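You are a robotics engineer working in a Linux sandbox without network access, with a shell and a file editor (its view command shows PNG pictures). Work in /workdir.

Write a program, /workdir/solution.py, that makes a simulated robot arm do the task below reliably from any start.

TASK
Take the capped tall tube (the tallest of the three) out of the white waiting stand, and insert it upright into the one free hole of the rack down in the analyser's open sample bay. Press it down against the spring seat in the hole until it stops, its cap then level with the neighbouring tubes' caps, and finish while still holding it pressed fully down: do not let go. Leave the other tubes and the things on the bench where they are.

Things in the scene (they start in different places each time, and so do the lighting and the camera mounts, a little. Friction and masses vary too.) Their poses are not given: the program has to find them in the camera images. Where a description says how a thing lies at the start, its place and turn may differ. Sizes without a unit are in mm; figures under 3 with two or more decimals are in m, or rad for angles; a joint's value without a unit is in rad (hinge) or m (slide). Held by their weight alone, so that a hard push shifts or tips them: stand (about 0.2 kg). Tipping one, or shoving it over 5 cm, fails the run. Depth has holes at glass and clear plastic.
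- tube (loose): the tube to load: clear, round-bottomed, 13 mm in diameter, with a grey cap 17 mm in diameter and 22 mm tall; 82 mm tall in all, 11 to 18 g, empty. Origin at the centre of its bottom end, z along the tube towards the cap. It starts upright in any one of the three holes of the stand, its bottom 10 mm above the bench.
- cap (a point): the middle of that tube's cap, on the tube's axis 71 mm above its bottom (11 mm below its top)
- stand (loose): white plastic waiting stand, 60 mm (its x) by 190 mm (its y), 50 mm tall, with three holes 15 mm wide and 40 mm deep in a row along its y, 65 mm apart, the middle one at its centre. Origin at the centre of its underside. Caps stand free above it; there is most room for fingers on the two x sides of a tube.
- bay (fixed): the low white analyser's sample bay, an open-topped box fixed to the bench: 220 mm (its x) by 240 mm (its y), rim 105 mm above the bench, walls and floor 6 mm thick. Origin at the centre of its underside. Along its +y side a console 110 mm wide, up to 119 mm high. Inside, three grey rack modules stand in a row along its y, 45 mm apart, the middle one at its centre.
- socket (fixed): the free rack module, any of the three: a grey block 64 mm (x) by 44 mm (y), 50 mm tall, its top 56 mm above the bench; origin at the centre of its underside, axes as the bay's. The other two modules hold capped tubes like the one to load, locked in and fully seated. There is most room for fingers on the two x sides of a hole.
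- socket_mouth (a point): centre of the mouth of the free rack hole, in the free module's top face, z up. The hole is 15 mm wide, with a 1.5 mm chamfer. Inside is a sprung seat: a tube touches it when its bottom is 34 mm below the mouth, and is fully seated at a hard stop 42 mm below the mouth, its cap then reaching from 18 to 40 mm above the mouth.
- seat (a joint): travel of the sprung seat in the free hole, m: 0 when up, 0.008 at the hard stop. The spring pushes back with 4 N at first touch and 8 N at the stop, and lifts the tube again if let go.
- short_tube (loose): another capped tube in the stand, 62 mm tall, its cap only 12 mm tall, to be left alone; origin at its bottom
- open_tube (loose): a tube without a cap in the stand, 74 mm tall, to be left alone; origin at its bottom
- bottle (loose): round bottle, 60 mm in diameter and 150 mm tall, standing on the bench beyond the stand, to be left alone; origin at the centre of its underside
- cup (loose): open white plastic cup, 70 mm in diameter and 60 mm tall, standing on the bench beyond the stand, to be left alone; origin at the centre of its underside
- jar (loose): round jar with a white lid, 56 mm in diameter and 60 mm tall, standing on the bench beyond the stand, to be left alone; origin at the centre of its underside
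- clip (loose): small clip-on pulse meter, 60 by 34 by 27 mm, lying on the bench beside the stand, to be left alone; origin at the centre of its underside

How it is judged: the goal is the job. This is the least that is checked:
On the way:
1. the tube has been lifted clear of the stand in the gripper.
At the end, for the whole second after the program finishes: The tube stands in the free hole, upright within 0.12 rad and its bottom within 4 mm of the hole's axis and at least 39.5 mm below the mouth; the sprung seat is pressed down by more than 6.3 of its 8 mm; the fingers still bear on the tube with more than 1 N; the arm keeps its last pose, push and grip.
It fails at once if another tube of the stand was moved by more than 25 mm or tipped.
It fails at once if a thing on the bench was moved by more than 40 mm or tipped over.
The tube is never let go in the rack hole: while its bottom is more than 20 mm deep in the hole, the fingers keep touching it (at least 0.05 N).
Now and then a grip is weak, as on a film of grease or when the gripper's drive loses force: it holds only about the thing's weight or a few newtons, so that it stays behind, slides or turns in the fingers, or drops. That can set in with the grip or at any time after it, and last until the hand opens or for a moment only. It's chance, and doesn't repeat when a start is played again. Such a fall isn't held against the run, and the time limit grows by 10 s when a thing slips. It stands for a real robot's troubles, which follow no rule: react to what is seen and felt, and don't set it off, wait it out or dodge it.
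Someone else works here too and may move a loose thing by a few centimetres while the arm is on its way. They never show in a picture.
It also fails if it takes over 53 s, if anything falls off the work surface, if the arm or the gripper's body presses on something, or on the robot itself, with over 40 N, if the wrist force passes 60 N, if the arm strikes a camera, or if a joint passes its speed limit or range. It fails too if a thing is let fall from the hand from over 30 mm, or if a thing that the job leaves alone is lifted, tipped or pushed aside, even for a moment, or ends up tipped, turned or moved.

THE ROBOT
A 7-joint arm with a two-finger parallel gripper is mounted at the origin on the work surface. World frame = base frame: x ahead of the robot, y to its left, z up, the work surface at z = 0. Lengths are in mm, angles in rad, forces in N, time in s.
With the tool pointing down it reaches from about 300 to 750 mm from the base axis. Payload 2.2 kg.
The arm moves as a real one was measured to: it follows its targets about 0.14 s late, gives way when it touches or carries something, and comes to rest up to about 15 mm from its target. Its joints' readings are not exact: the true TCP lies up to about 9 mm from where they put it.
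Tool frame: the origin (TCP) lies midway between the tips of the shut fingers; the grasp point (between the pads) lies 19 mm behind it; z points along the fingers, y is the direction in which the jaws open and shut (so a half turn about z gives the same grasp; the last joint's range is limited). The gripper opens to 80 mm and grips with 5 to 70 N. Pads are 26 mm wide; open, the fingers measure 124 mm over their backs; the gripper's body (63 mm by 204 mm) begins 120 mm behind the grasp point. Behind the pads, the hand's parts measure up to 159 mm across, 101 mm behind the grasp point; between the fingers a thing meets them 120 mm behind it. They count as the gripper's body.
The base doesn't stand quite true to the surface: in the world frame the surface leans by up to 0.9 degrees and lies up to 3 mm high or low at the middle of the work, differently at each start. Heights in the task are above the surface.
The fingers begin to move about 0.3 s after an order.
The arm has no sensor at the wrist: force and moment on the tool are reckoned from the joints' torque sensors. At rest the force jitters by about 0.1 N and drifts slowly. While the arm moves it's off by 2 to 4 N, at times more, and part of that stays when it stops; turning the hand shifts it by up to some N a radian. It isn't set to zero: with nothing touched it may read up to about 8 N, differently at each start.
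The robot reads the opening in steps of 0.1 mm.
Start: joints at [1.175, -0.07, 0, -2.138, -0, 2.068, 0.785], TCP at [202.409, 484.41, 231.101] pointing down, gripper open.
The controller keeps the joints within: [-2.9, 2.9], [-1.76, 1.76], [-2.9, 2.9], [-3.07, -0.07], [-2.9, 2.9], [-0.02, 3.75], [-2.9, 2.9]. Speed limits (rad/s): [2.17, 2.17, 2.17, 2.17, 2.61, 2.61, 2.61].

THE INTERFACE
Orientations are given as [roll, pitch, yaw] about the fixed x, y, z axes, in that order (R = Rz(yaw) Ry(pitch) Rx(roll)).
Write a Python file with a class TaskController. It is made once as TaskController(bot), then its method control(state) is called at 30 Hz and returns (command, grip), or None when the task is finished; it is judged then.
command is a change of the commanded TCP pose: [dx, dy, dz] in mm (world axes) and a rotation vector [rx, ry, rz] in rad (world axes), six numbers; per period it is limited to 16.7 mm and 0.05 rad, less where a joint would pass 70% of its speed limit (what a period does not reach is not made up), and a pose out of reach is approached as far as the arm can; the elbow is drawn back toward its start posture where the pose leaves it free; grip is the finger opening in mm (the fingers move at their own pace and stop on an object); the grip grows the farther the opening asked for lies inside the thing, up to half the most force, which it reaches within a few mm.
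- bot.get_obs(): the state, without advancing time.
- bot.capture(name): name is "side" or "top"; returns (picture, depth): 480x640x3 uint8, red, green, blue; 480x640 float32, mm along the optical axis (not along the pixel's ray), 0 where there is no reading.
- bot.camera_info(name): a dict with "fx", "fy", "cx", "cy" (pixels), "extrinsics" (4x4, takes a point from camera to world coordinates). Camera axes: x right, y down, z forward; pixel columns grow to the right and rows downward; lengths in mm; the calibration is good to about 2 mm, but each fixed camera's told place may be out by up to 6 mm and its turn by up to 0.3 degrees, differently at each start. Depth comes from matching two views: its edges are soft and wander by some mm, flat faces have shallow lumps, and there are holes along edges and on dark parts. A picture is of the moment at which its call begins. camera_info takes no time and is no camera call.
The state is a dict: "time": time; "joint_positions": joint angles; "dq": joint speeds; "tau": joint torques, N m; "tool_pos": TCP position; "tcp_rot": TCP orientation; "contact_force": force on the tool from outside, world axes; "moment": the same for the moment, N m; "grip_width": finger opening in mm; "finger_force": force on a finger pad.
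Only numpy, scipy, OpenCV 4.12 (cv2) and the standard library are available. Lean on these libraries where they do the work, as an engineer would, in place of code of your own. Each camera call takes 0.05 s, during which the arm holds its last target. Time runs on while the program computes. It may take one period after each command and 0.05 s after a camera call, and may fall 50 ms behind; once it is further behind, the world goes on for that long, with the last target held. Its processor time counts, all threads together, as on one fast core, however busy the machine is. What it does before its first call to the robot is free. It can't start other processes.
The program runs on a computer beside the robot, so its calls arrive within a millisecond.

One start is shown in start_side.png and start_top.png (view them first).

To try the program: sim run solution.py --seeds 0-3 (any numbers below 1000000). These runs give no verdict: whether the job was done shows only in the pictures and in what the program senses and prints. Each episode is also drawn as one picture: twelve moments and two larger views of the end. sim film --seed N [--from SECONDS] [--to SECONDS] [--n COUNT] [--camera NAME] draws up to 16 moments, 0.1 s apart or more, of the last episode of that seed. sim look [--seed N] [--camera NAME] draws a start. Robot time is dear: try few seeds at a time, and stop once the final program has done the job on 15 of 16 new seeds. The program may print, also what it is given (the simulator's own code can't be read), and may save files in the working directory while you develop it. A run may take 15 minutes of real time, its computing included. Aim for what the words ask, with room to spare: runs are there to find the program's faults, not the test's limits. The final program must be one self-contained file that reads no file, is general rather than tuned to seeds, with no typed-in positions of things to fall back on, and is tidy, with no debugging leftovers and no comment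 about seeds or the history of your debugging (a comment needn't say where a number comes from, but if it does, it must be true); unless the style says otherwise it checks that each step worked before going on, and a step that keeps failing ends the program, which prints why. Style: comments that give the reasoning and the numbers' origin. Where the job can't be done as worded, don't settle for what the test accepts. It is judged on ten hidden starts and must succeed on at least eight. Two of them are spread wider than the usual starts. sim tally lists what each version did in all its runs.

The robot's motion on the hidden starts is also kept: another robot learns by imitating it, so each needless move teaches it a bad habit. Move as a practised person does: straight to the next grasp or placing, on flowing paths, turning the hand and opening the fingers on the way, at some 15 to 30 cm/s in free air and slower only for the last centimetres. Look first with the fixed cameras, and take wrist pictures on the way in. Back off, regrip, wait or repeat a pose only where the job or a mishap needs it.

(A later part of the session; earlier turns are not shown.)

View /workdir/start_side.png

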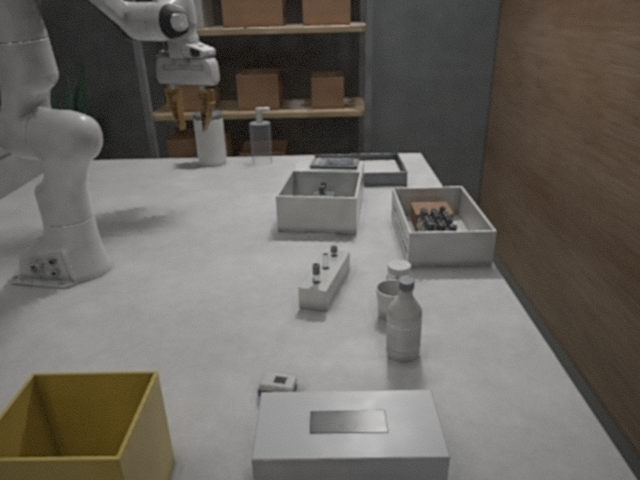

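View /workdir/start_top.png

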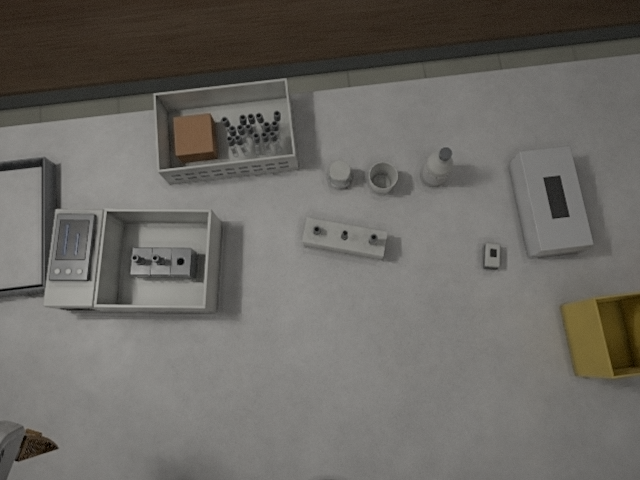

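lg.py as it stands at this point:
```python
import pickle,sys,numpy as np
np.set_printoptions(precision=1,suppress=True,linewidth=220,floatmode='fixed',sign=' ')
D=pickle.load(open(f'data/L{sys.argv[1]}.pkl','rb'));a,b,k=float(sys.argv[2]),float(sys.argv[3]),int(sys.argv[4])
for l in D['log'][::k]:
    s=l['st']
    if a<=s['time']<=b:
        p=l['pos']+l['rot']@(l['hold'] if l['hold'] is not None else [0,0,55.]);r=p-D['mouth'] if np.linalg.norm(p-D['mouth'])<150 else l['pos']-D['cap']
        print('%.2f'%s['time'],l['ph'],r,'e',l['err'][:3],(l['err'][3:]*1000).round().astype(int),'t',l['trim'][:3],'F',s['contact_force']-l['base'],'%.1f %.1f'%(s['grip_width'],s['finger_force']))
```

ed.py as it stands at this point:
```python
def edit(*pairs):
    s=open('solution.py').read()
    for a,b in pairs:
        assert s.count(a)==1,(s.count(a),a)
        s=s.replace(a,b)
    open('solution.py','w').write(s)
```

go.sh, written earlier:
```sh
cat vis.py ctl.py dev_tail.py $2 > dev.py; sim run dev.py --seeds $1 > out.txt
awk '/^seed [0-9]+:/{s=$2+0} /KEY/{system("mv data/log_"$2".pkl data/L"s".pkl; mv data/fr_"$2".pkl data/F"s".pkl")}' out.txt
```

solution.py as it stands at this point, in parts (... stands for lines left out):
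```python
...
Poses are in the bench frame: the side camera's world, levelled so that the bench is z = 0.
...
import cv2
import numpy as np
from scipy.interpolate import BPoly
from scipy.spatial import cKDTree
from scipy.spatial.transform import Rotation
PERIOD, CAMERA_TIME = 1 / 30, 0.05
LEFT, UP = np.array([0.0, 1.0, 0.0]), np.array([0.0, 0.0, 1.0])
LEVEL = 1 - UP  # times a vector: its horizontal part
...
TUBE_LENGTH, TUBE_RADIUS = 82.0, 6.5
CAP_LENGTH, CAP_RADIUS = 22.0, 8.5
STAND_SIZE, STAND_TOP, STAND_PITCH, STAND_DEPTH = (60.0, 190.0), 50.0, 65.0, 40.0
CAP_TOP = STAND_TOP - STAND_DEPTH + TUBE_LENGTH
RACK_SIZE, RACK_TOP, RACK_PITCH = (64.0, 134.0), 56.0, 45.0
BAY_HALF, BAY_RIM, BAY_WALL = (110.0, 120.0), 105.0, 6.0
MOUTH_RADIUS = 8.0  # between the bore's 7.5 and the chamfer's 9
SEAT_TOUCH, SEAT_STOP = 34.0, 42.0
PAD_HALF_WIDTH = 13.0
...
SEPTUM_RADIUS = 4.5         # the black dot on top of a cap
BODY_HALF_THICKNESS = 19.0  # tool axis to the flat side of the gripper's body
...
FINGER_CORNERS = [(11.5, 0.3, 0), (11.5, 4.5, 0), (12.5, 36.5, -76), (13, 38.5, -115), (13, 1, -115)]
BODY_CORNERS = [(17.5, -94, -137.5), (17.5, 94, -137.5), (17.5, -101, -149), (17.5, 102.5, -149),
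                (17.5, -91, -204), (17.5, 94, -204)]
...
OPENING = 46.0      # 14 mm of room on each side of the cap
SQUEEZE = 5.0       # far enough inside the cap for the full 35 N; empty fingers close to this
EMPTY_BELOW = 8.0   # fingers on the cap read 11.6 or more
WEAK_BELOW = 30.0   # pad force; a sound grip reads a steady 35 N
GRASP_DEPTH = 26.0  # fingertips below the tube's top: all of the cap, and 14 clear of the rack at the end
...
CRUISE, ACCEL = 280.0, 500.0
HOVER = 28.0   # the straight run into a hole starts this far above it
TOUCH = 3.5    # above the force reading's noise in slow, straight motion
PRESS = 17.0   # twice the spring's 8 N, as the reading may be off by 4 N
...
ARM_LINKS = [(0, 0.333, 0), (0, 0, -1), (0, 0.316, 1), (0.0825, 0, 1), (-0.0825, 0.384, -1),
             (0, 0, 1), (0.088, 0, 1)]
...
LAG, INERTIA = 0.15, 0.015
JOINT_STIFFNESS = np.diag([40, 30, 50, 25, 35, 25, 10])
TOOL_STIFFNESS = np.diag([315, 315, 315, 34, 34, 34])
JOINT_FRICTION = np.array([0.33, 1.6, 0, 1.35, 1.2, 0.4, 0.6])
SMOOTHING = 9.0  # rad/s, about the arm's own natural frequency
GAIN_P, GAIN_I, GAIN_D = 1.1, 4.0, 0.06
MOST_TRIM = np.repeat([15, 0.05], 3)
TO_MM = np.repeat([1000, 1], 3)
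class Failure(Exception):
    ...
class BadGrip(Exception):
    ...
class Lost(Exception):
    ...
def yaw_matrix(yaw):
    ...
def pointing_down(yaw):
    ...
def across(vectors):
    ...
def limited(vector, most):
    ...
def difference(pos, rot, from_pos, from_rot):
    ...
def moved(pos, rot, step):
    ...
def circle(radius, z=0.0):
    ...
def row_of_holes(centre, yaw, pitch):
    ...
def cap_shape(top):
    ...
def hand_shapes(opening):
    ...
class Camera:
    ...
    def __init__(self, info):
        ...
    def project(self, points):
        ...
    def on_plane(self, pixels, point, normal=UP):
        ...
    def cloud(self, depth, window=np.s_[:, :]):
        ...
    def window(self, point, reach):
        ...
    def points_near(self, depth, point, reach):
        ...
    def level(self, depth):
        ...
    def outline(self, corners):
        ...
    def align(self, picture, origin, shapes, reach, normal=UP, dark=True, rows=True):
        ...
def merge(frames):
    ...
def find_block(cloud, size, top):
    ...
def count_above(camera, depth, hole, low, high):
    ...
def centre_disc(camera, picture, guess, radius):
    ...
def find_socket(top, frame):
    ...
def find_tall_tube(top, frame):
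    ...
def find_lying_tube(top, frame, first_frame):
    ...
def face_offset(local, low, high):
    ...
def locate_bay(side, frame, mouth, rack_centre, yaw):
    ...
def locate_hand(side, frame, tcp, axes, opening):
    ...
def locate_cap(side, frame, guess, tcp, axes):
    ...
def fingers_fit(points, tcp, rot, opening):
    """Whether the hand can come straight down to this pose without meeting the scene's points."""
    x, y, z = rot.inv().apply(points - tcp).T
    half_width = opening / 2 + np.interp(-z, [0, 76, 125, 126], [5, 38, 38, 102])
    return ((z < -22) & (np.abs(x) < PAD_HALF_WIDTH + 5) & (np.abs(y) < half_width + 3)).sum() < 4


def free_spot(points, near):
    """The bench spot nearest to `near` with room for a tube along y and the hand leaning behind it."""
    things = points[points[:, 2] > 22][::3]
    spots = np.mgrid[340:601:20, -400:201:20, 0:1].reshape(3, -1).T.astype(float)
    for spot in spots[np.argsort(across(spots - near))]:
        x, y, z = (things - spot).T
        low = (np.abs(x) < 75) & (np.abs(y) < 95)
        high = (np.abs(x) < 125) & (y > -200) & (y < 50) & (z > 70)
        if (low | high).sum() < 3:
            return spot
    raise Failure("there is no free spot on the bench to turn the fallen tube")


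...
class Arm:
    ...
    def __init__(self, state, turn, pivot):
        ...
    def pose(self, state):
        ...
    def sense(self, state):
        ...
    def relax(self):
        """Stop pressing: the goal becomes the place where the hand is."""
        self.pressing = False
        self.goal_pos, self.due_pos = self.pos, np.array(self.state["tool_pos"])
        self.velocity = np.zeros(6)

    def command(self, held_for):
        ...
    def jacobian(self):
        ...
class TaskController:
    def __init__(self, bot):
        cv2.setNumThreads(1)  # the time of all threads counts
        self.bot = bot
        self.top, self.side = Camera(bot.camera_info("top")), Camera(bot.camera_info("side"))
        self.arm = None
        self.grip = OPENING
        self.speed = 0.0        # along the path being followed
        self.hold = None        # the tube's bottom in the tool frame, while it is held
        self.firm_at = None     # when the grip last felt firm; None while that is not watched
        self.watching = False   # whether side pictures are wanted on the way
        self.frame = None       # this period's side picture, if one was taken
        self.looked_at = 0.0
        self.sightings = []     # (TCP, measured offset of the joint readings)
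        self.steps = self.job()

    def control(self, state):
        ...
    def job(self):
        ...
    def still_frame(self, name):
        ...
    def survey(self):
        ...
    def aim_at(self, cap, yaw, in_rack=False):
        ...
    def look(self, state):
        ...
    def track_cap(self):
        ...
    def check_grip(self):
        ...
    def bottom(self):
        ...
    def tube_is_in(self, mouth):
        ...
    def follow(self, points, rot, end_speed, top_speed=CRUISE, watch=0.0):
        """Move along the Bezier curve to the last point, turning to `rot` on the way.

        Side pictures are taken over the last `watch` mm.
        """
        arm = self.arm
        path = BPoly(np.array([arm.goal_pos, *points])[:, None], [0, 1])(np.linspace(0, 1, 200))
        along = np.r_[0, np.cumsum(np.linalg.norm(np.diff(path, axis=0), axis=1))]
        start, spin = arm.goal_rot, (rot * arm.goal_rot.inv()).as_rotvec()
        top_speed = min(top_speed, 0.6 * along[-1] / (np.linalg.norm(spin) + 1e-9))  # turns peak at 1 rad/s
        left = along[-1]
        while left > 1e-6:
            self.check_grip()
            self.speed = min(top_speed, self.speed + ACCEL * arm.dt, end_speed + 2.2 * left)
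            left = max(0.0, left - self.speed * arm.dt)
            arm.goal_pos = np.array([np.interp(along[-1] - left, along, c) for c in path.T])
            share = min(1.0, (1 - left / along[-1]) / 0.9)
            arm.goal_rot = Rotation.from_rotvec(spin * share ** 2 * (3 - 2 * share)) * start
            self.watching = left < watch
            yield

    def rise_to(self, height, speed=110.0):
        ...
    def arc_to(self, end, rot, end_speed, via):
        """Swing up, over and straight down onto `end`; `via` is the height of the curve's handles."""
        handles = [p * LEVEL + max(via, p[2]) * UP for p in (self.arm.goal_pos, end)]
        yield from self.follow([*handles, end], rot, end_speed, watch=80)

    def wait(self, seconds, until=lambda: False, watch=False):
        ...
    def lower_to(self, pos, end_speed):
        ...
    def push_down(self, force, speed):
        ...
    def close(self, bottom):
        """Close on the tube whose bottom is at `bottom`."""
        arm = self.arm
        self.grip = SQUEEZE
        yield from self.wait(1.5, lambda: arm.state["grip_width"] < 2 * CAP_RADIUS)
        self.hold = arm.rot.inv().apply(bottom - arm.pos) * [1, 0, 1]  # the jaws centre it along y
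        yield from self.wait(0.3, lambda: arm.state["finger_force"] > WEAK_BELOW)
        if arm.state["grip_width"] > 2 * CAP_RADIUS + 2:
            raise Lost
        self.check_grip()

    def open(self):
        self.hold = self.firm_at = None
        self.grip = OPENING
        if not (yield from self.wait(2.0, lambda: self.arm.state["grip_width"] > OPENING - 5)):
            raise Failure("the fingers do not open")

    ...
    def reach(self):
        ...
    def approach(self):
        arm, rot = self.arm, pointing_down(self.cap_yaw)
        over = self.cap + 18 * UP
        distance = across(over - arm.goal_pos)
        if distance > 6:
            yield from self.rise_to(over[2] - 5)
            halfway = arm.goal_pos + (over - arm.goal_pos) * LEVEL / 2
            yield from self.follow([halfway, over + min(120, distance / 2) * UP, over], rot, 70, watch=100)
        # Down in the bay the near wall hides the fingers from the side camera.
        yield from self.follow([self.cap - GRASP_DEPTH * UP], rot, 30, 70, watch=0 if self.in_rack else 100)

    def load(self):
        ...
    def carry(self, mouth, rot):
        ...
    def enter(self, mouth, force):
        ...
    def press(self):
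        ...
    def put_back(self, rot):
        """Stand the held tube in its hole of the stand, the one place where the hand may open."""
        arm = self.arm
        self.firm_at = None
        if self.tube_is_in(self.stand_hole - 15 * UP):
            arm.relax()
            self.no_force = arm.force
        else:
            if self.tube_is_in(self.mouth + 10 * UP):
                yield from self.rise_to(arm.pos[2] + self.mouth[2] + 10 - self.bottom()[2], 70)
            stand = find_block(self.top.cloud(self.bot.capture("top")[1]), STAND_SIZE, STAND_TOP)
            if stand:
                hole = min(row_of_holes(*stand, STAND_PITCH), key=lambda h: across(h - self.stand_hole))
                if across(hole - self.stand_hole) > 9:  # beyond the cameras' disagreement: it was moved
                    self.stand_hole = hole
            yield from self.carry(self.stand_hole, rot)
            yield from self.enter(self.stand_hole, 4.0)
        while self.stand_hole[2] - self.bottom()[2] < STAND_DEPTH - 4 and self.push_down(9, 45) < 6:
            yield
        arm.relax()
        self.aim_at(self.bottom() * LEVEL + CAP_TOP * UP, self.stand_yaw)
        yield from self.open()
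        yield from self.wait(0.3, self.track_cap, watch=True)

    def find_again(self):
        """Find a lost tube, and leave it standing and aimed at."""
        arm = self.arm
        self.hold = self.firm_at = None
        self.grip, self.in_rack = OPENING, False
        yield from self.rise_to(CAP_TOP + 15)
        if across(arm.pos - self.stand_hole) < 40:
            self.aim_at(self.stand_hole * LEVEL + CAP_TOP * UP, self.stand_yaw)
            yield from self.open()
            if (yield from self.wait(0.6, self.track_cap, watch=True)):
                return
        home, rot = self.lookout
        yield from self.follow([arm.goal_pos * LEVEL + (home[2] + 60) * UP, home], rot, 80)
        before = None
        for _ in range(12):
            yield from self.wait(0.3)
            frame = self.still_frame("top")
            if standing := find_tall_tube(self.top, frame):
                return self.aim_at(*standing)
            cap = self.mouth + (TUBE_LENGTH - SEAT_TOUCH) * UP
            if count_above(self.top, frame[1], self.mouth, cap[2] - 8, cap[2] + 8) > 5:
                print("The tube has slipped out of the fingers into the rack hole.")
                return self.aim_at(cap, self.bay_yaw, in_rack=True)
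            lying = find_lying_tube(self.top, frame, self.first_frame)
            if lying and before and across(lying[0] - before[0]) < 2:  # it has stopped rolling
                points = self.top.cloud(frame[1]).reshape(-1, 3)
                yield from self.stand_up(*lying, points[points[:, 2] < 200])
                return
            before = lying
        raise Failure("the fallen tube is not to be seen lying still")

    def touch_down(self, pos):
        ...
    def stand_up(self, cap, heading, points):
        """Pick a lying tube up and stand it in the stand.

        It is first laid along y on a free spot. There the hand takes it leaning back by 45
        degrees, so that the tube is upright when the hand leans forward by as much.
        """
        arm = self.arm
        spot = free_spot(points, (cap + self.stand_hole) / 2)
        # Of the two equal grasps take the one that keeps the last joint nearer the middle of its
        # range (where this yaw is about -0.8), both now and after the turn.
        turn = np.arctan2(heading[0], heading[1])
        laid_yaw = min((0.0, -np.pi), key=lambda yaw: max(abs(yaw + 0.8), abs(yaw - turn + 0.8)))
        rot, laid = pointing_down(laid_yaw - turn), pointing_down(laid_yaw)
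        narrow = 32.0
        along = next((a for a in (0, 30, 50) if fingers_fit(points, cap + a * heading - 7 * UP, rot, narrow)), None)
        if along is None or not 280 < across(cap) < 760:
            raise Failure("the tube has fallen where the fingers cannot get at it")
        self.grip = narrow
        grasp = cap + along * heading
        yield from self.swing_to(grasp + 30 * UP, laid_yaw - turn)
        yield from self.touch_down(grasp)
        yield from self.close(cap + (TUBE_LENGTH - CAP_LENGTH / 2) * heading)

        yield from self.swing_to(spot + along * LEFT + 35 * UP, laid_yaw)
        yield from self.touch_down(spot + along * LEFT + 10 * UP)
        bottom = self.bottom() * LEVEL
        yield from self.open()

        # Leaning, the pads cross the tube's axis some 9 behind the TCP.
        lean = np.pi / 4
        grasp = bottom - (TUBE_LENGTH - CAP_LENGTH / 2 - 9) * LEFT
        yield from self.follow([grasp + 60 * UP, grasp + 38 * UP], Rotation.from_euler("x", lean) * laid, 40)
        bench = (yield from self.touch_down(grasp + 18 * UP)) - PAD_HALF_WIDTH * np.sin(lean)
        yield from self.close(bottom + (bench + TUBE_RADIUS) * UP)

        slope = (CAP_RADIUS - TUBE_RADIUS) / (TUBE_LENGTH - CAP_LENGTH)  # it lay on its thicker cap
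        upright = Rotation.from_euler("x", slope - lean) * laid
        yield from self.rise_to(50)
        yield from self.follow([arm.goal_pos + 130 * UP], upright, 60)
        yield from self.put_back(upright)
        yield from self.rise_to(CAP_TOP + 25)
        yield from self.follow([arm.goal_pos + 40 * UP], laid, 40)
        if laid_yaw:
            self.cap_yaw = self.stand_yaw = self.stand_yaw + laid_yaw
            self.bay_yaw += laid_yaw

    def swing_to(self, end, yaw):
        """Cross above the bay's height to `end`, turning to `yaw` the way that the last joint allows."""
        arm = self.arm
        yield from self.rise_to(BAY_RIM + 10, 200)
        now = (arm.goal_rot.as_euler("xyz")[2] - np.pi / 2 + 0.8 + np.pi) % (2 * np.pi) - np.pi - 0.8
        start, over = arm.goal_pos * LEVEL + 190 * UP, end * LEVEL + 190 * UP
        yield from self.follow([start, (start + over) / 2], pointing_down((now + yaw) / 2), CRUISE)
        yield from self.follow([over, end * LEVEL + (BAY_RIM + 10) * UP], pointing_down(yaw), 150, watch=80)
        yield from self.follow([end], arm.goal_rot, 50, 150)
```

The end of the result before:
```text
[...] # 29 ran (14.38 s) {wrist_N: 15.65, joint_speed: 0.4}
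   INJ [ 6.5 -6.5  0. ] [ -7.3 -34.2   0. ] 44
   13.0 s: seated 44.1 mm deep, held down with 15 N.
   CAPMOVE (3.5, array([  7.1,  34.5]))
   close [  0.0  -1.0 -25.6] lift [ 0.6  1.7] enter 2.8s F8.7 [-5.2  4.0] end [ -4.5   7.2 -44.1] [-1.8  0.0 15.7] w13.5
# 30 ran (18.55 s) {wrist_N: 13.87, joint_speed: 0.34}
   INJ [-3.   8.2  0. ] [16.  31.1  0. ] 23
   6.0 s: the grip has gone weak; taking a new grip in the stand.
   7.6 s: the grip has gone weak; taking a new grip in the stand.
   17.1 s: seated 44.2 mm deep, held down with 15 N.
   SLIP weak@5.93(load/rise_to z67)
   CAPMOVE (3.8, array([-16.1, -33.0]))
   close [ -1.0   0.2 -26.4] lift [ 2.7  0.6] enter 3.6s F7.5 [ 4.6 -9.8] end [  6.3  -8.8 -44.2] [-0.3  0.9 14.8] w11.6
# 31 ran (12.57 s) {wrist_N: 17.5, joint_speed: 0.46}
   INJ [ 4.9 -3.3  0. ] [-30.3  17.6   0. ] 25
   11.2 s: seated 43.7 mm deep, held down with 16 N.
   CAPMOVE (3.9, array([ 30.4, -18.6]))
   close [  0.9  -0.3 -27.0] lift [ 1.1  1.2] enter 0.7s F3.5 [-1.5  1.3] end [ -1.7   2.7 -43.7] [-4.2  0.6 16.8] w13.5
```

```bash
cd /workdir; python3 lg.py 30 5.7 9.6 2 | sed 's/ e .* F/ F/'; python3 lg.py 27 3.5 6 3
cat > inj_drop.py <<'E'
_U=TaskController
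class TaskController(_U):
    t0=None
    def inject(s,r):
        if s.t0 is None and s.ph=='load/carry/arc_to':s.t0=s.arm.time+s.rng.uniform(0,.7)
        if s.t0 and s.t0<s.arm.time<s.t0+.3:return r[0],22
        return r
E
bash go.sh 32-37 inj_drop.py; python3 sm.py v
```

```text
5.70 close [-15.5 -33.5 -26.4] F [-0.2 -2.2  1.6] 17.0 0.1
5.77 load/rise_to [-15.4 -33.5 -26.3] F [ 0.3 -2.0  1.7] 13.5 35.0
5.83 load/rise_to [-15.4 -33.5 -26.2] F [-0.1 -2.3  1.6] 13.5 35.0
5.90 load/rise_to [-15.2 -33.6 -25.6] F [-0.5 -2.2  1.7] 13.5 35.0
5.97 put_back/open [-14.6 -33.8 -23.3] F [-0.0 -0.1 -0.1] 14.9 5.1
6.03 put_back/open [-14.4 -33.6 -19.6] F [ 0.4  0.8  1.5] 15.5 3.4
6.10 put_back/open [-13.9 -33.1 -18.5] F [ 0.6 -0.1  2.0] 15.6 3.3
6.17 put_back/open [-14.7 -33.3 -19.6] F [ 0.5  0.0  0.7] 15.6 3.3
6.23 put_back/open [-15.4 -33.5 -20.8] F [ 2.6 -0.9  0.2] 15.6 3.3
6.30 put_back/open [-15.8 -33.6 -21.5] F [ 2.5 -1.8 -0.6] 16.7 0.4
6.37 put_back/open [-15.9 -33.4 -21.8] F [ 2.3 -1.9  0.5] 21.7 0.0
6.43 put_back/open [-16.0 -33.2 -22.0] F [ 2.3 -0.8 -1.0] 28.0 0.0
6.50 put_back/open [-15.9 -33.0 -22.1] F [ 2.1  0.4 -0.7] 34.5 0.0
6.57 put_back [-15.8 -33.1 -22.3] F [ 1.8  0.7 -0.9] 41.2 0.0
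6.68 reach [-15.9 -33.2 -22.5] F [ 1.5  0.4 -0.8] 45.6 0.0
6.75 close [-15.5 -33.0 -23.2] F [ 1.5 -0.9 -0.2] 45.9 0.0
6.82 close [-15.3 -32.4 -24.9] F [ 0.8 -0.9  1.3] 46.0 0.0
6.88 close [-15.3 -31.7 -26.5] F [ 0.4 -0.4 -0.7] 46.0 0.0
6.95 close [-15.3 -31.5 -27.1] F [ 0.2  0.4 -0.1] 46.0 0.0
7.02 close [-15.2 -31.8 -27.1] F [-0.3  0.5  0.5] 46.0 0.0
7.08 close [-15.3 -32.1 -27.2] F [-0.4  0.6  0.3] 42.6 0.0
7.15 close [-15.2 -32.4 -27.2] F [-0.6  0.9  0.0] 36.8 0.0
7.22 close [-15.0 -32.5 -27.1] F [-0.2  1.4  0.2] 30.3 0.0
7.28 close [-14.8 -32.4 -26.9] F [ 0.0  1.3  0.2] 23.6 0.0
7.35 close [-14.5 -32.4 -26.8] F [-0.7  0.9  0.3] 17.0 0.1
7.42 load/rise_to [-14.4 -32.4 -26.7] F [-0.5  1.3  0.4] 11.7 35.1
7.48 load/rise_to [-14.4 -32.4 -26.7] F [-0.3  1.3  0.4] 11.6 35.0
7.55 load/rise_to [-14.0 -32.6 -26.3] F [ 0.2  0.7  0.1] 11.6 35.0
7.62 put_back/open [-12.9 -33.0 -24.8] F [-0.2  0.3 -0.2] 13.0 18.8
7.68 put_back/open [-12.3 -33.0 -22.0] F [ 1.0 -0.3  0.5] 13.2 17.8
7.75 put_back/open [-11.7 -32.9 -21.4] F [ 0.1 -0.8 -0.1] 13.2 17.8
7.82 put_back/open [-12.2 -33.0 -22.5] F [ 1.0 -1.4 -0.6] 13.2 17.8
7.88 put_back/open [-12.7 -33.1 -23.7] F [ 1.7 -0.8  0.8] 13.2 17.8
7.95 put_back/open [-13.1 -33.2 -24.5] F [ 1.9  0.9  1.1] 14.4 7.3
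8.02 put_back/open [-13.2 -33.1 -24.8] F [ 1.9  1.3  1.2] 19.4 0.0
8.08 put_back/open [-13.1 -33.0 -24.8] F [ 1.5  0.8  1.6] 25.7 0.0
8.15 put_back/open [-13.0 -32.8 -24.8] F [ 1.5  0.7  2.0] 32.2 0.0
8.22 put_back/open [-13.0 -32.8 -24.9] F [ 1.5  0.5  2.2] 38.9 0.0
8.33 reach [-13.0 -33.0 -24.9] F [ 1.3  0.5  2.1] 45.3 0.0
8.40 close [-13.0 -33.1 -25.0] F [ 1.7  0.2  2.1] 45.9 0.0
8.47 close [-12.8 -33.0 -25.4] F [ 2.4  0.1  1.7] 46.0 0.0
8.53 close [-12.6 -32.9 -25.9] F [ 1.6 -0.5  1.7] 46.0 0.0
8.60 close [-12.4 -32.9 -26.4] F [ 1.4 -0.9  1.4] 46.0 0.0
8.67 close [-12.4 -32.9 -26.4] F [ 1.0 -0.7  1.5] 46.0 0.0
8.73 close [-12.2 -33.1 -26.4] F [ 1.0 -0.7  1.1] 42.6 0.0
8.80 close [-12.2 -33.1 -26.4] F [ 0.8 -0.6  0.8] 36.8 0.0
8.87 close [-12.2 -33.2 -26.4] F [ 0.7 -0.6  0.6] 30.3 0.0
8.93 close [-12.1 -33.2 -26.4] F [ 0.8 -1.0  0.6] 23.6 0.0
9.00 close [-12.1 -33.2 -26.4] F [ 1.0 -1.0  0.6] 17.0 0.1
9.07 load/rise_to [-12.0 -33.2 -26.4] F [ 1.1 -0.9  0.4] 11.7 35.1
9.13 load/rise_to [-11.9 -33.2 -26.3] F [ 1.1 -0.8  0.6] 11.6 35.0
9.20 load/rise_to [-11.4 -33.4 -25.8] F [-0.3 -1.4  0.4] 11.6 35.0
9.27 load/rise_to [-10.3 -33.7 -24.5] F [-0.4 -1.0  0.0] 11.6 35.0
9.33 load/rise_to [ -9.7 -33.8 -21.4] F [-0.1 -1.8 -2.0] 11.6 35.0
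9.40 load/rise_to [ -9.3 -33.9 -15.8] F [ 1.1 -1.9 -1.1] 11.6 35.0
9.47 load/rise_to [ -9.0 -33.9  -8.4] F [ 0.7 -2.1 -1.1] 11.6 35.0
9.53 load/rise_to [ -9.0 -33.9  -0.3] F [ 1.5 -3.8 -0.7] 11.6 35.0
9.60 load/carry/arc_to [ -9.2 -33.9   7.7] F [ 1.0 -0.4  0.9] 11.6 35.0
3.50 reach [-27.0 140.0 101.4] e [-0.2 -9.2 -1.7] [-19  13  -1] t [-0.0 -3.8 -0.6] F [-0.6  1.8  1.8] 46.0 0.0
3.65 reach [-18.8 103.5  93.0] e [  0.0 -13.1  -4.7] [-21  19   1] t [-0.0 -5.1 -1.7] F [-0.5  1.1  0.7] 46.0 0.0
3.75 reach [-15.3  80.6  86.6] e [  1.7 -15.1  -7.3] [-11  12   2] t [ 0.4 -6.2 -2.6] F [ 0.1  1.1  1.2] 46.0 0.0
3.90 reach [-7.8 53.5 75.5] e [  0.5 -17.0 -12.5] [-2  8 -1] t [ 0.3 -9.2 -5.8] F [-1.5  0.4  1.7] 46.0 0.0
4.00 reach [-5.5 37.2 65.2] e [  1.2 -15.1 -12.9] [ 5 -2 -1] t [  0.6 -10.7  -7.8] F [ 1.3  1.7  1.9] 46.0 0.0
4.15 reach [-2.1 15.0 44.7] e [ 0.5 -6.3 -8.9] [ 3 -5 -1] t [  0.4 -11.7 -10.6] F [ 0.8  1.6  1.4] 46.0 0.0
4.30 reach [-2.6 -2.2 16.8] e [ 2.1  4.9  6.4] [ 2 -7 -1] t [ 1.0 -8.7 -8.0] F [ 0.9 -0.7  1.2] 46.0 0.0
4.40 reach [-5.5 -4.9  3.8] e [  5.9   6.8  14.2] [  2 -20   0] t [ 3.0 -5.7 -2.7] F [-0.6  0.6 -2.7] 46.0 0.0
4.55 reach [ 6.8  2.3  8.6] e [-0.3  5.8  9.1] [ 3 -4  1] t [ 3.0 -0.9  4.1] F [-1.2  2.0  0.3] 46.0 0.0
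4.65 reach [ 13.3   9.1  18.7] e [-1.7  5.0  1.3] [ 7 -4  0] t [ 1.7  1.4  4.5] F [ 0.0 -0.0  0.2] 46.0 0.0
4.80 reach [ 22.0  24.5  26.0] e [-4.2 -2.8 -7.1] [-2  7 -1] t [-0.9  0.9  0.0] F [ 0.3  0.7  1.7] 46.0 0.0
4.95 reach [ 20.2  27.8  13.1] e [ 0.1 -3.1 -0.9] [-2  3 -3] t [-1.6 -1.2 -1.8] F [ 0.5  0.5  0.8] 46.0 0.0
5.05 reach [ 18.0  26.2   3.2] e [ 2.9 -0.7  3.3] [-1 -4 -1] t [-0.7 -1.8 -0.8] F [-1.5 -0.7 -0.2] 46.0 0.0
5.20 reach [19.7 25.9 -5.7] e [ 1.4  0.1  2.0] [-1 -4 -3] t [ 0.5 -1.7  0.8] F [-0.1  1.3  1.4] 46.0 0.0
5.30 reach [ 20.9  25.7 -10.2] e [ 0.2  0.4  0.4] [ 0 -2 -3] t [ 0.7 -1.6  1.1] F [-0.4  1.8  1.7] 46.0 0.0
5.45 reach [ 20.7  25.5 -18.9] e [ 0.4  0.5  0.8] [ 0 -2 -3] t [ 0.9 -1.3  1.4] F [-2.0  0.7 -0.0] 46.0 0.0
5.55 close [ 20.9  25.5 -23.6] e [ 0.2  0.6  1.7] [ 0 -2 -3] t [ 1.0 -1.1  1.9] F [ 0.4  1.1  2.1] 46.0 0.0
5.65 close [ 21.8  26.1 -26.0] e [-0.7 -0.1  1.9] [-3  0 -4] t [ 0.8 -1.0  2.7] F [-0.3  2.1  1.5] 46.0 0.0
5.75 close [ 22.5  26.4 -26.9] e [-1.4 -0.3  1.6] [-4  2 -2] t [ 0.4 -1.1  3.4] F [-0.5  1.7  2.1] 46.0 0.0
5.85 close [ 22.1  26.1 -27.7] e [-1.0 -0.1  2.0] [-3  0 -1] t [-0.1 -1.2  4.1] F [-0.1  1.5  1.2] 44.8 0.0
5.95 close [ 22.2  26.2 -28.2] e [-1.1 -0.1  2.3] [-2 -1 -1] t [-0.5 -1.2  5.0] F [ 0.6  1.7  1.6] 36.8 0.0
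# 32 ran (45.66 s, 0.16 s of it while the program computed) {wrist_N: 16.57, joint_speed: 0.67}
   6.5 s: the grip has gone weak; taking a new grip in the stand.
   6.7 s: the tube is not in the fingers; looking for it.
   44.1 s: seated 43.5 mm deep, held down with 15 N.
   SLIP weak@6.18(load/carry/arc_to z159) 0.0N lost@6.63([635.1 -71.8 206.3])
   close [  0.7   3.9 -26.2] lift [ 1.4  0.9] enter 0.6s F1.5 [ 1.1 -0.5] end [  1.6  -1.5 -43.5] [-2.6  0.2 15.2] w13.5
# 33 ran (41.12 s, 0.25 s of it while the program computed) {wrist_N: 17.16, joint_speed: 0.52}
   6.2 s: the grip has gone weak; taking a new grip in the stand.
   6.4 s: the tube is not in the fingers; looking for it.
   39.6 s: seated 44.0 mm deep, held down with 15 N.
   SLIP weak@5.93(load/carry/arc_to z146) 0.0N lost@6.38([ 385.5 -138.9  199.8])
   close [  0.2  -0.0 -26.1] lift [ 1.0  1.8] enter 0.7s F3.1 [ 1.8  1.9] end [  3.1   3.0 -44.0] [-1.2  1.6 15.2] w13.5
# 34 ran (48.81 s, 0.16 s of it while the program computed) {wrist_N: 14.51, joint_speed: 0.62}
   6.7 s: the grip has gone weak; taking a new grip in the stand.
   7.3 s: the tube is not in the fingers; looking for it.
   40.4 s: the grip has gone weak; taking a new grip in the stand.
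   47.3 s: seated 42.4 mm deep, held down with 16 N.
   SLIP weak@6.43(load/carry/arc_to z158) 17.9N lost@7.27([ 591.0 -284.9  194.1])
   CAPMOVE (36.6, array([ 2.3, -6.3]))
   close [ -0.1  -0.0 -25.5] lift [ 1.4  1.0] enter 0.8s F2.3 [ 2.1  1.0] end [  3.9   0.8 -42.4] [-0.3  1.3 15.8] w11.6
# 35 ran (44.38 s, 0.18 s of it while the program computed) {wrist_N: 18.01, joint_speed: 0.59}
   6.5 s: the grip has gone weak; taking a new grip in the stand.
   6.7 s: the tube is not in the fingers; looking for it.
   42.8 s: seated 44.3 mm deep, held down with 16 N.
   SLIP weak@6.18(load/carry/arc_to z194) 0.0N lost@6.63([408.4 -20.4 215.1])
   close [ -0.5   0.3 -26.0] lift [ 1.3  1.5] enter 0.7s F1.6 [ 1.3  1.3] end [  2.5   1.7 -44.3] [-2.2  1.2 16.0] w13.5
# 36 ran (12.03 s) {wrist_N: 5.45, joint_speed: 0.45}
   6.8 s: the grip has gone weak; taking a new grip in the stand.
   7.0 s: the tube is not in the fingers; looking for it.
   Stopped: the tube has fallen where the fingers cannot get at it.
   SLIP weak@6.52(load/carry/arc_to z173) 0.0N lost@6.97([ 456.5 -182.2  207.0])
# 37 ran (49.32 s, 0.08 s of it while the program computed) {wrist_N: 16.94, joint_speed: 0.52}
   6.9 s: the grip has gone weak; taking a new grip in the stand.
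   7.1 s: the tube is not in the fingers; looking for it.
   47.8 s: seated 43.1 mm deep, held down with 15 N.
   SLIP weak@6.58(load/carry/arc_to z193) 0.0N lost@7.03([576.7 -43.1 213.8])
   CAPMOVE (37.5, array([-4.0,  5.8]))
   close [  1.5   2.2 -25.4] lift [ 1.7  1.0] enter 0.7s F1.5 [ 2.8 -0.3] end [  3.3   0.7 -43.1] [-2.5  1.5 15.4] w13.5
```

```bash
cd /workdir; cp $(grep "seed 36 drawn" out.txt | awk '{print $NF}') b.png; cat > ph.py <<'E'
import pickle,sys,itertools,numpy as np
np.set_printoptions(precision=1,suppress=True,linewidth=220)
for i in sys.argv[1:]:
  L=pickle.load(open(f'data/L{i}.pkl','rb'))['log'];Q=np.array([l['st']['joint_positions'] for l in L]);print(i,Q.min(0),Q.max(0))
  if i==sys.argv[1]:
   for k,g in itertools.groupby(L,lambda l:l['ph']):
    g=list(g);print('%.1f %.1f'%(g[0]['st']['time'],g[-1]['st']['time']-g[0]['st']['time']),k,g[-1]['pos'],g[-1]['hold'],'%.1f'%g[-1]['st']['grip_width'],np.abs([l['err'][:3] for l in g]).max(0))
E
python3 ph.py 37 32 33 34 35; sim film --seed 37 --from 13 --to 43 --n 16 --camera side
```

View /workdir/b.png

```text
37 [-0.7 -0.5 -0.7 -2.6 -1.1  2.  -1.9] [ 1.2  0.5  0.7 -1.8  0.7  2.8  2.3]
0.2 4.4 reach [ 575.  -264.8   70.7] None 46.0 [5.2 7.2 4.9]
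4.6 0.7 close [ 574.8 -265.9   65.1] [-1.4  0.  54.9] 13.8 [1.2 1.  1.9]
5.3 0.5 load/rise_to [ 574.1 -264.8   93.8] [-1.4  0.  54.9] 13.5 [1.7 1.  1.8]
5.8 1.0 load/carry/arc_to [577.5 -84.1 208.3] [-1.4  0.  54.9] 21.9 [2.5 3.  2. ]
6.9 0.1 put_back/carry/arc_to [576.7 -43.1 213.8] [-1.4  0.  54.9] 8.2 [ 1.5 21.7  6.5]
7.1 3.3 find_again [202.5 480.3 238.7] None 46.0 [10.2 26.9  7.1]
10.4 5.2 find_again/stand_up/swing_to [554.2  49.3  49.9] None 32.0 [3.1 3.2 4.6]
15.6 0.7 find_again/stand_up/touch_down/lower_to [554.1  49.6  14. ] None 32.0 [1.1 0.3 1.3]
16.3 0.5 find_again/stand_up/touch_down [553.9  50.2   1.8] None 32.0 [0.4 0.5 1.3]
16.8 0.0 find_again/stand_up/touch_down/rise_to [554.   50.2   1.8] None 32.0 [0.  0.  0.1]
16.9 0.5 find_again/stand_up/close [554.2  51.4   2.3] [72.6  0.  -7.7] 16.3 [0.3 1.1 1. ]
17.4 0.7 find_again/stand_up/swing_to/rise_to [553.7  51.2  85.3] [72.6  0.  -7.7] 13.5 [0.7 1.2 2.6]
18.2 5.7 find_again/stand_up/swing_to [ 420.5 -100.7   46.3] [72.6  0.  -7.7] 13.5 [2.5 2.3 3.9]
23.9 0.6 find_again/stand_up/touch_down/lower_to [ 420.3 -100.4   14.1] [72.6  0.  -7.7] 13.5 [0.9 0.8 1.1]
24.5 0.5 find_again/stand_up/touch_down [ 420.2 -100.2    1.7] [72.6  0.  -7.7] 13.5 [0.5 0.3 1.4]
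25.0 0.0 find_again/stand_up/touch_down/rise_to [ 420.4 -100.3    1.1] [72.6  0.  -7.7] 13.5 [0.1 0.  0.1]
25.1 0.6 find_again/stand_up/open [420.7 -99.9   1.5] None 39.2 [0.4 0.3 1.2]
25.7 1.3 find_again/stand_up [421.6 -96.6  33.6] None 46.0 [3.5 7.8 6.9]
27.1 0.4 find_again/stand_up/touch_down/lower_to [420.9 -90.1  23.6] None 46.0 [3.6 4.2 6.5]
27.6 0.9 find_again/stand_up/touch_down [421.7 -88.1   7.4] None 46.0 [1.5 1.8 6.7]
28.5 0.0 find_again/stand_up/touch_down/rise_to [421.7 -88.1   7.2] None 46.0 [0.  0.  0.2]
28.6 0.7 find_again/stand_up/close [422.9 -87.7   8.8] [39.3 -0.  45.7] 13.8 [2.8 2.4 1.2]
29.3 0.5 find_again/stand_up/rise_to [422.4 -88.4  36.4] [39.3 -0.  45.7] 12.9 [1.2 0.4 2.4]
29.8 2.5 find_again/stand_up [424.1 -88.  171. ] [39.3 -0.  45.7] 12.9 [5.1 3.8 4.9]
32.4 1.6 find_again/stand_up/put_back/carry/arc_to [ 573.4 -261.7  146.8] [39.3 -0.  45.7] 12.9 [3.5 3.2 3.5]
34.0 0.5 find_again/stand_up/put_back/carry/lower_to [ 574.1 -264.4  116.5] [39.3 -0.  45.7] 12.9 [1.  0.6 2.4]
34.5 2.5 find_again/stand_up/put_back/enter [ 572.5 -260.    98.7] [39.3 -0.  45.7] 12.9 [ 3.6  2.7 12.1]
37.1 0.4 find_again/stand_up/put_back [ 571.  -259.    74.4] [39.3 -0.  45.7] 12.9 [0.8 0.5 6. ]
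37.5 0.6 find_again/stand_up/put_back/open [ 572.8 -260.2   73.3] None 38.6 [1.8 1.2 3.3]
38.2 0.0 find_again/stand_up/put_back [ 572.8 -260.2   73.3] None 41.9 [1.8 1.2 0.7]
38.3 0.4 find_again/stand_up/rise_to [ 572.8 -259.3  105.1] None 46.0 [3.2 1.1 3.9]
38.7 1.2 find_again/stand_up [ 571.2 -263.4  150.7] None 46.0 [3.8 4.7 4. ]
40.0 1.4 reach [ 571.6 -261.6   72. ] None 46.0 [2.2 3.6 2.8]
41.4 0.7 close [ 571.6 -262.1   66.6] [-2.2 -0.  56.6] 13.8 [1.1 1.2 1.4]
42.1 0.5 load/rise_to [ 570.6 -262.5   96.5] [-2.2 -0.  56.6] 13.5 [1.4 0.6 3.4]
42.6 2.5 load/carry/arc_to [577.6 238.4 148.8] [-2.2 -0.  56.6] 13.5 [3.1 3.8 3.1]
45.2 0.5 load/carry/lower_to [579.5 241.2 119.5] [-2.2 -0.  56.6] 13.5 [0.9 0.9 2. ]
45.8 0.7 load/enter [581.8 241.6 100.8] [-2.2 -0.  56.6] 13.5 [2.5 1.2 2.3]
46.5 1.3 load/press [582.3 242.6  69.5] [-2.2 -0.  56.6] 13.5 [ 3.4  0.4 25.2]
47.8 0.0  [582.2 242.7  69.5] [-2.2 -0.  56.6] 13.5 [ 3.4  0.2 25.2]
32 [-0.6 -0.4 -0.6 -2.4 -0.6  1.9 -1. ] [ 1.2  0.8  0.5 -1.6  0.6  2.5  2.9]
33 [-0.8 -0.8 -0.8 -2.8 -1.3  1.9 -1.7] [ 1.2  0.7  0.6 -1.7  0.5  2.8  0.8]
34 [-0.9 -0.5 -0.6 -2.5 -1.1  1.8 -1.2] [ 1.2  0.7  0.7 -1.6  0.5  2.6  2.9]
35 [-1.7 -0.8 -0.9 -2.7 -0.8  1.9 -1.3] [ 1.2  0.4  1.6 -2.1  0.7  2.8  2.9]
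picture: /workdir/pics/part_0_37.png
```

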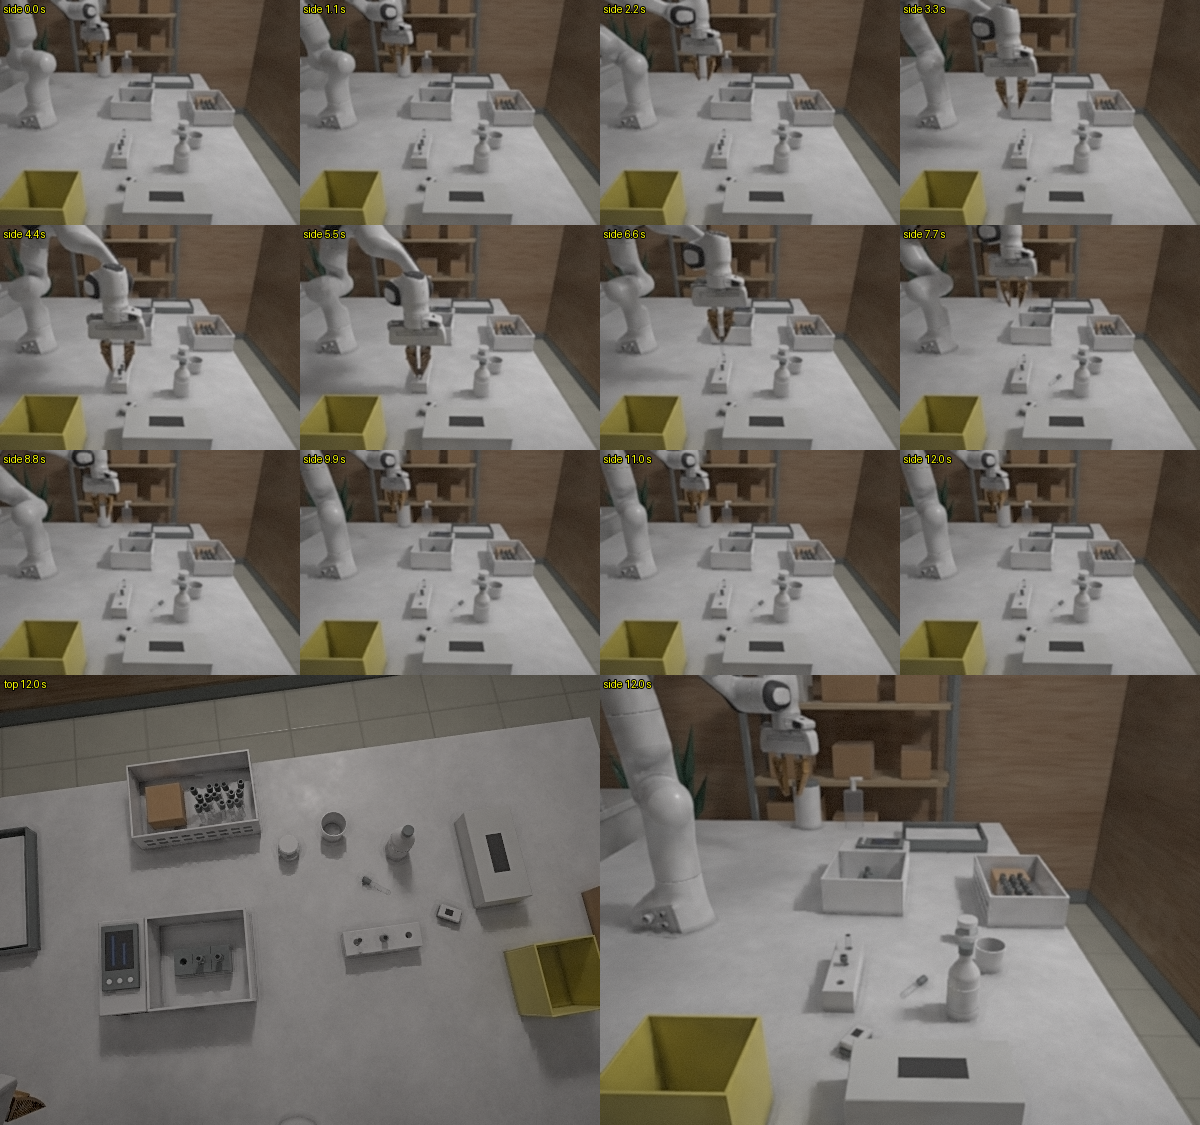

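```bash
cd /workdir; cat > t5.py <<'E'
import pickle,sys
from solution import *
i=sys.argv[1];D=pickle.load(open(f'data/L{i}.pkl','rb'));F=pickle.load(open(f'data/F{i}.pkl','rb'))
top=Camera(D['I']['top']);top.rot,top.pos=D['cams']['top'];T=[f[2] for f in F if f[0]=='top'];f0=merge(T[:2]);f=merge(T[-3:-1])
r=find_lying_tube(top,f,f0);print(r,len(T))
if r:
  cap,h=r;P=top.cloud(f[1]).reshape(-1,3);P=P[P[:,2]<200];rot=pointing_down(-np.arctan2(h[0],h[1]))
  for a in(0,30,50):
    q=rot.inv().apply(P-(cap+a*h-7*UP));x,y,z=q.T;hw=16+np.interp(-z,[0,76,125,126],[5,38,38,102]);print(q[(z<-22)&(abs(x)<18)&(abs(y)<hw+3)][:5].round())
E
python3 t5.py 36
```

View /workdir/pics/part_0_37.png

```text
(array([ 615.2696643 , -279.98498819,    8.5234346 ]), array([-0.64512992, -0.76407289,  0.        ])) 8
[[  14. -121. -138.]
 [  16. -119. -144.]
 [  18. -117. -150.]
 [  12. -121. -127.]
 [  13. -116. -140.]]
[[ -16. -121. -138.]
 [ -14. -119. -144.]
 [ -12. -117. -150.]
 [ -10. -119. -149.]
 [  -8. -119. -150.]]
[[ -18. -118. -151.]
 [ -17. -116. -150.]
 [ -17. -113. -149.]
 [ -15. -115. -148.]
 [ -16. -113. -146.]]
```

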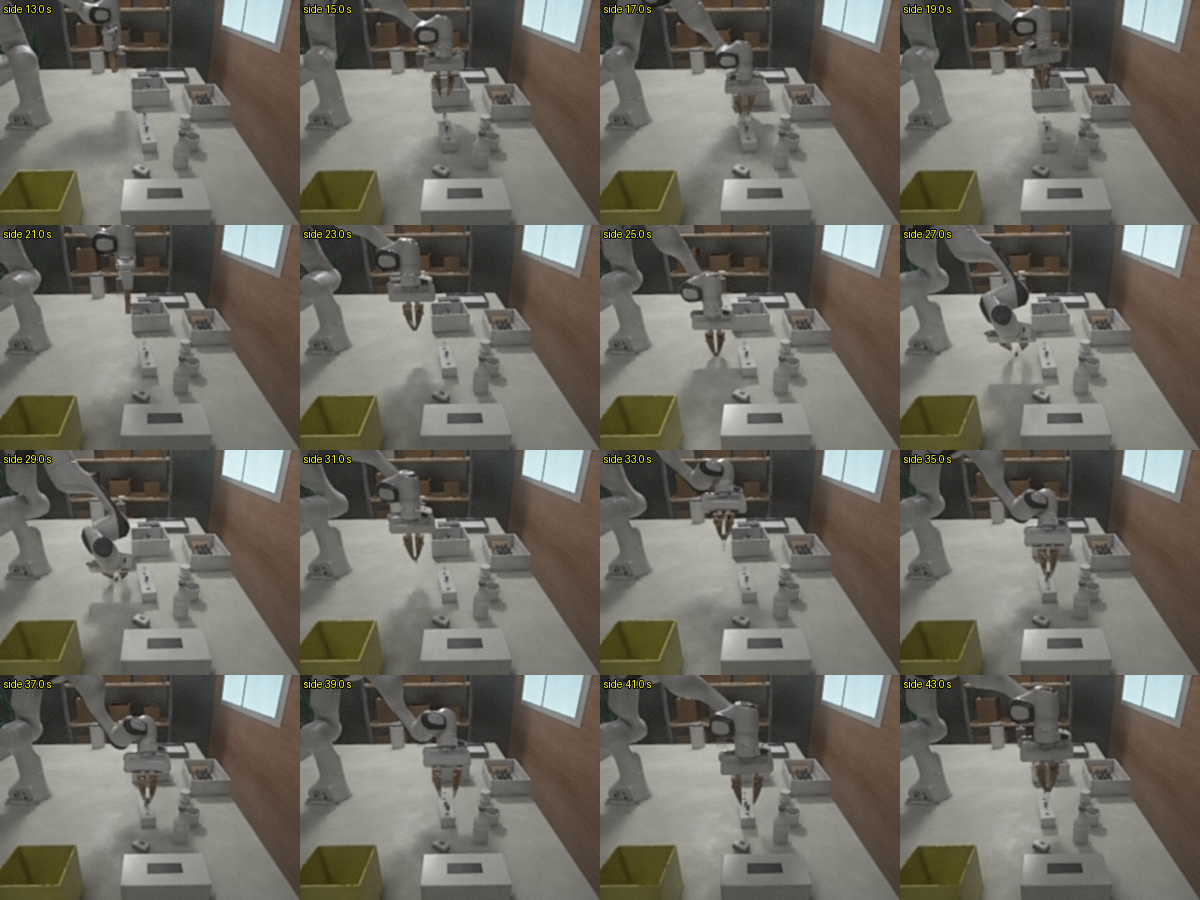

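```bash
cd /workdir; python3 - <<'E'
from ed import edit
edit(("""    half_width = opening / 2 + np.interp(-z, [0, 76, 125, 126], [5, 38, 38, 102])
    return ((z < -22) & (np.abs(x) < PAD_HALF_WIDTH + 5) & (np.abs(y) < half_width + 3)).sum() < 4
""","""    # Sizes with a few mm of margin. The lowest 22 mm are left out: that is the tube itself.
    fingers = (z < -22) & (np.abs(x) < 18) & (np.abs(y) < opening / 2 + np.interp(-z, [0, 76], [8, 41]))
    body = (z < -120) & (np.abs(x) < 35) & (np.abs(y) < 107)
    return (fingers | body).sum() < 4
"""),
("np.mgrid[340:601:20, -400:201:20, 0:1]","np.mgrid[380:621:20, -400:101:20, 0:1]"),
("""        # Of the two equal grasps take the one that keeps the last joint nearer the middle of its
        # range (where this yaw is about -0.8), both now and after the turn.
        turn = np.arctan2(heading[0], heading[1])
        laid_yaw = min((0.0, -np.pi), key=lambda yaw: max(abs(yaw + 0.8), abs(yaw - turn + 0.8)))
        rot, laid = pointing_down(laid_yaw - turn), pointing_down(laid_yaw)
""","""        # The last joint is in the middle of its range at this yaw. Where the grasp would bring it
        # near its limit of 2.9, take the equal grasp half a turn round, and undo that afterwards.
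        middle = np.arctan2(cap[1], cap[0]) - np.pi / 4
        yaw = middle + (np.arctan2(-heading[0], heading[1]) - middle + np.pi) % (2 * np.pi) - np.pi
        flipped = abs(yaw - middle) > 2.5
        if flipped:
            yaw -= np.pi * np.sign(yaw - middle)
        rot, laid = pointing_down(yaw), pointing_down(0)
"""),
("self.swing_to(grasp + 30 * UP, laid_yaw - turn)","self.swing_to(grasp + 30 * UP, self.lookout[1].as_euler(\"xyz\")[2] - np.pi / 2, yaw)"),
("35 * UP, laid_yaw)","35 * UP, yaw, -np.pi * flipped)"),
("""        yield from self.open()

        # Leaning""","""        yield from self.open()
        if flipped:
            yield from self.swing_to(spot + 80 * UP, -np.pi, 0)

        # Leaning"""),
("""        if laid_yaw:
            self.cap_yaw = self.stand_yaw = self.stand_yaw + laid_yaw
            self.bay_yaw += laid_yaw
""",""),
("def swing_to(self, end, yaw):","def swing_to(self, end, from_yaw, yaw):"),
("turning to `yaw` the way that the last joint allows.","turning through the yaws between the two, however far."),
("""        now = (arm.goal_rot.as_euler("xyz")[2] - np.pi / 2 + 0.8 + np.pi) % (2 * np.pi) - np.pi - 0.8
""",""),("(now + yaw)","(from_yaw + yaw)"),
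("end_speed + 2.2 * left","end_speed + 1.8 * left"),
("rot, 70, watch=100)","rot, 60, watch=65)"),("end_speed, watch=80)","end_speed, watch=65)"),
("""        self.firm_at = None
        if self.tube_is_in(self.stand_hole - 15 * UP):
            arm.relax()
""","""        self.firm_at, self.speed = None, 0.0
        if self.tube_is_in(self.stand_hole - 15 * UP):
            arm.relax()
"""),
("""        self.grip, self.in_rack = OPENING, False
""","""        self.grip, self.in_rack, self.speed = OPENING, False, 0.0
"""),
('''the goal becomes the place where the hand is."""
        self.pressing = False
        self.goal_pos, self.due_pos = self.pos, np.array(self.state["tool_pos"])
''','''the goal's height becomes the hand's."""
        self.pressing = False
        self.goal_pos = self.goal_pos * LEVEL + self.pos * UP
        self.due_pos = self.due_pos * LEVEL + self.state["tool_pos"] * UP
'''),
("""        while self.stand_hole[2] - self.bottom()[2] < STAND_DEPTH - 4 and self.push_down(9, 45) < 6:
            yield
""","""        end = arm.time + 3
        while self.stand_hole[2] - self.bottom()[2] < STAND_DEPTH - 2 and self.push_down(9, 45) < 6:
            if arm.time > end:
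                raise Failure("the tube does not go down into the stand")
            yield
"""),
("""        yield from self.wait(0.3, lambda: arm.state["finger_force"] > WEAK_BELOW)
""","""        yield from self.wait(0.3, lambda: arm.state["finger_force"] > WEAK_BELOW)
        # Wider than the cap: the fingers have met something else.
"""),
)
E
cat > t6.py <<'E'
import pickle,sys,time
from solution import *
np.set_printoptions(precision=1,suppress=True,linewidth=220)
for i in range(38):
    D=pickle.load(open(f'data/L{i}.pkl','rb'));F=pickle.load(open(f'data/F{i}.pkl','rb'));L=D['log']
    if i>=32:continue
    side=Camera(D['I']['side']);side.rot,side.pos=D['cams']['side'];T=np.array([l['st']['time'] for l in L]);o=''
    cap=[l['pos'] for l in L if l['ph']=='close'][-1]*LEVEL+92*UP;gone=[];there=[]
    for n,st,f in F:
        if n!='side':continue
        l=L[abs(T-st['time']).argmin()];r=locate_cap(side,f,cap+[20,-20,0],l['pos'],l['rot'])
        if st['grip_width']>40:there.append('--' if r is None else '%.0f'%across(r-cap))
        elif across(l['pos']-cap)>150:gone.append('--' if r is None else '%.0f'%across(r-cap))
    print(i,*there,'| gone',*gone)
E
python3 t6.py
```

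```text
0 2 2 3 1 1 1 1 1 2 2 2 2 2 2 | gone -- -- -- -- -- -- --
1 1 1 1 1 1 1 0 1 1 1 1 1 1 0 | gone -- -- -- -- -- -- --
2 2 2 2 2 1 2 2 1 2 2 1 1 1 2 | gone -- -- -- -- -- -- --
3 2 2 2 2 2 3 3 3 3 3 2 2 3 2 | gone -- -- -- -- -- -- --
4 6 7 7 7 7 6 6 7 6 6 7 7 6 5 | gone -- -- -- -- -- -- --
5 3 3 3 4 3 2 2 2 3 3 3 3 3 3 | gone 2 3 3 4 3 3 3
6 1 1 1 1 1 1 1 1 1 0 1 1 1 1 | gone -- -- -- -- -- --
7 1 1 1 1 1 1 1 1 1 1 1 1 1 1 | gone -- -- -- -- -- --
8 2 3 2 2 2 2 2 2 2 2 2 2 2 2 | gone -- -- -- -- -- --
9 4 4 4 4 3 3 3 4 4 4 4 4 4 5 | gone -- -- -- -- -- --
10 1 1 1 1 1 1 1 1 1 1 1 1 2 1 | gone -- -- -- -- -- --
11 2 2 3 3 3 3 3 3 3 3 3 2 3 3 | gone -- -- -- -- -- --
12 2 3 2 2 2 3 2 3 2 3 2 2 3 3 | gone -- -- -- -- -- --
13 8 8 -- -- -- -- -- 6 6 6 -- -- -- -- | gone -- -- -- -- -- --
14 2 2 2 2 2 2 2 2 2 2 2 1 1 2 | gone -- -- -- -- -- --
15 2 2 2 3 2 2 2 3 2 2 2 3 3 3 | gone -- -- -- -- -- --
16 5 6 5 5 5 6 6 5 5 5 6 5 5 5 | gone -- -- -- -- -- --
17 2 2 2 3 2 1 2 1 2 2 2 2 2 2 | gone -- -- 59 -- -- --
18 4 3 4 3 4 4 3 4 3 3 1 | gone -- -- -- -- -- -- -- -- -- --
19 1 1 1 2 1 2 1 2 2 2 | gone -- -- -- -- --
20 2 2 2 2 2 2 2 2 2 2 | gone -- -- -- -- --
21 1 1 1 1 1 1 1 1 1 1 | gone -- -- -- -- --
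22 1 1 1 1 1 1 1 1 1 1 | gone -- -- -- -- --
23 2 2 1 2 2 2 2 2 2 2 | gone -- -- -- -- --
24 1 1 1 1 1 1 1 1 1 1 | gone -- -- -- -- -- --
25 1 1 1 1 1 0 2 2 2 2 | gone -- 104 -- 112 -- --
26 0 0 1 1 1 0 1 1 1 1 | gone -- -- -- -- -- --
27 1 1 2 1 2 1 -- 1 2 2 2 | gone -- -- -- -- -- --
28 1 1 1 1 1 1 1 1 1 1 0 1 | gone -- -- -- -- -- --
29 1 1 1 1 1 0 1 1 1 1 | gone -- -- -- -- -- --
30 4 4 4 4 4 4 4 4 4 4 4 4 1 2 | gone -- -- -- -- -- --
31 1 1 1 1 1 1 1 1 1 1 1 | gone -- -- -- -- -- --
```

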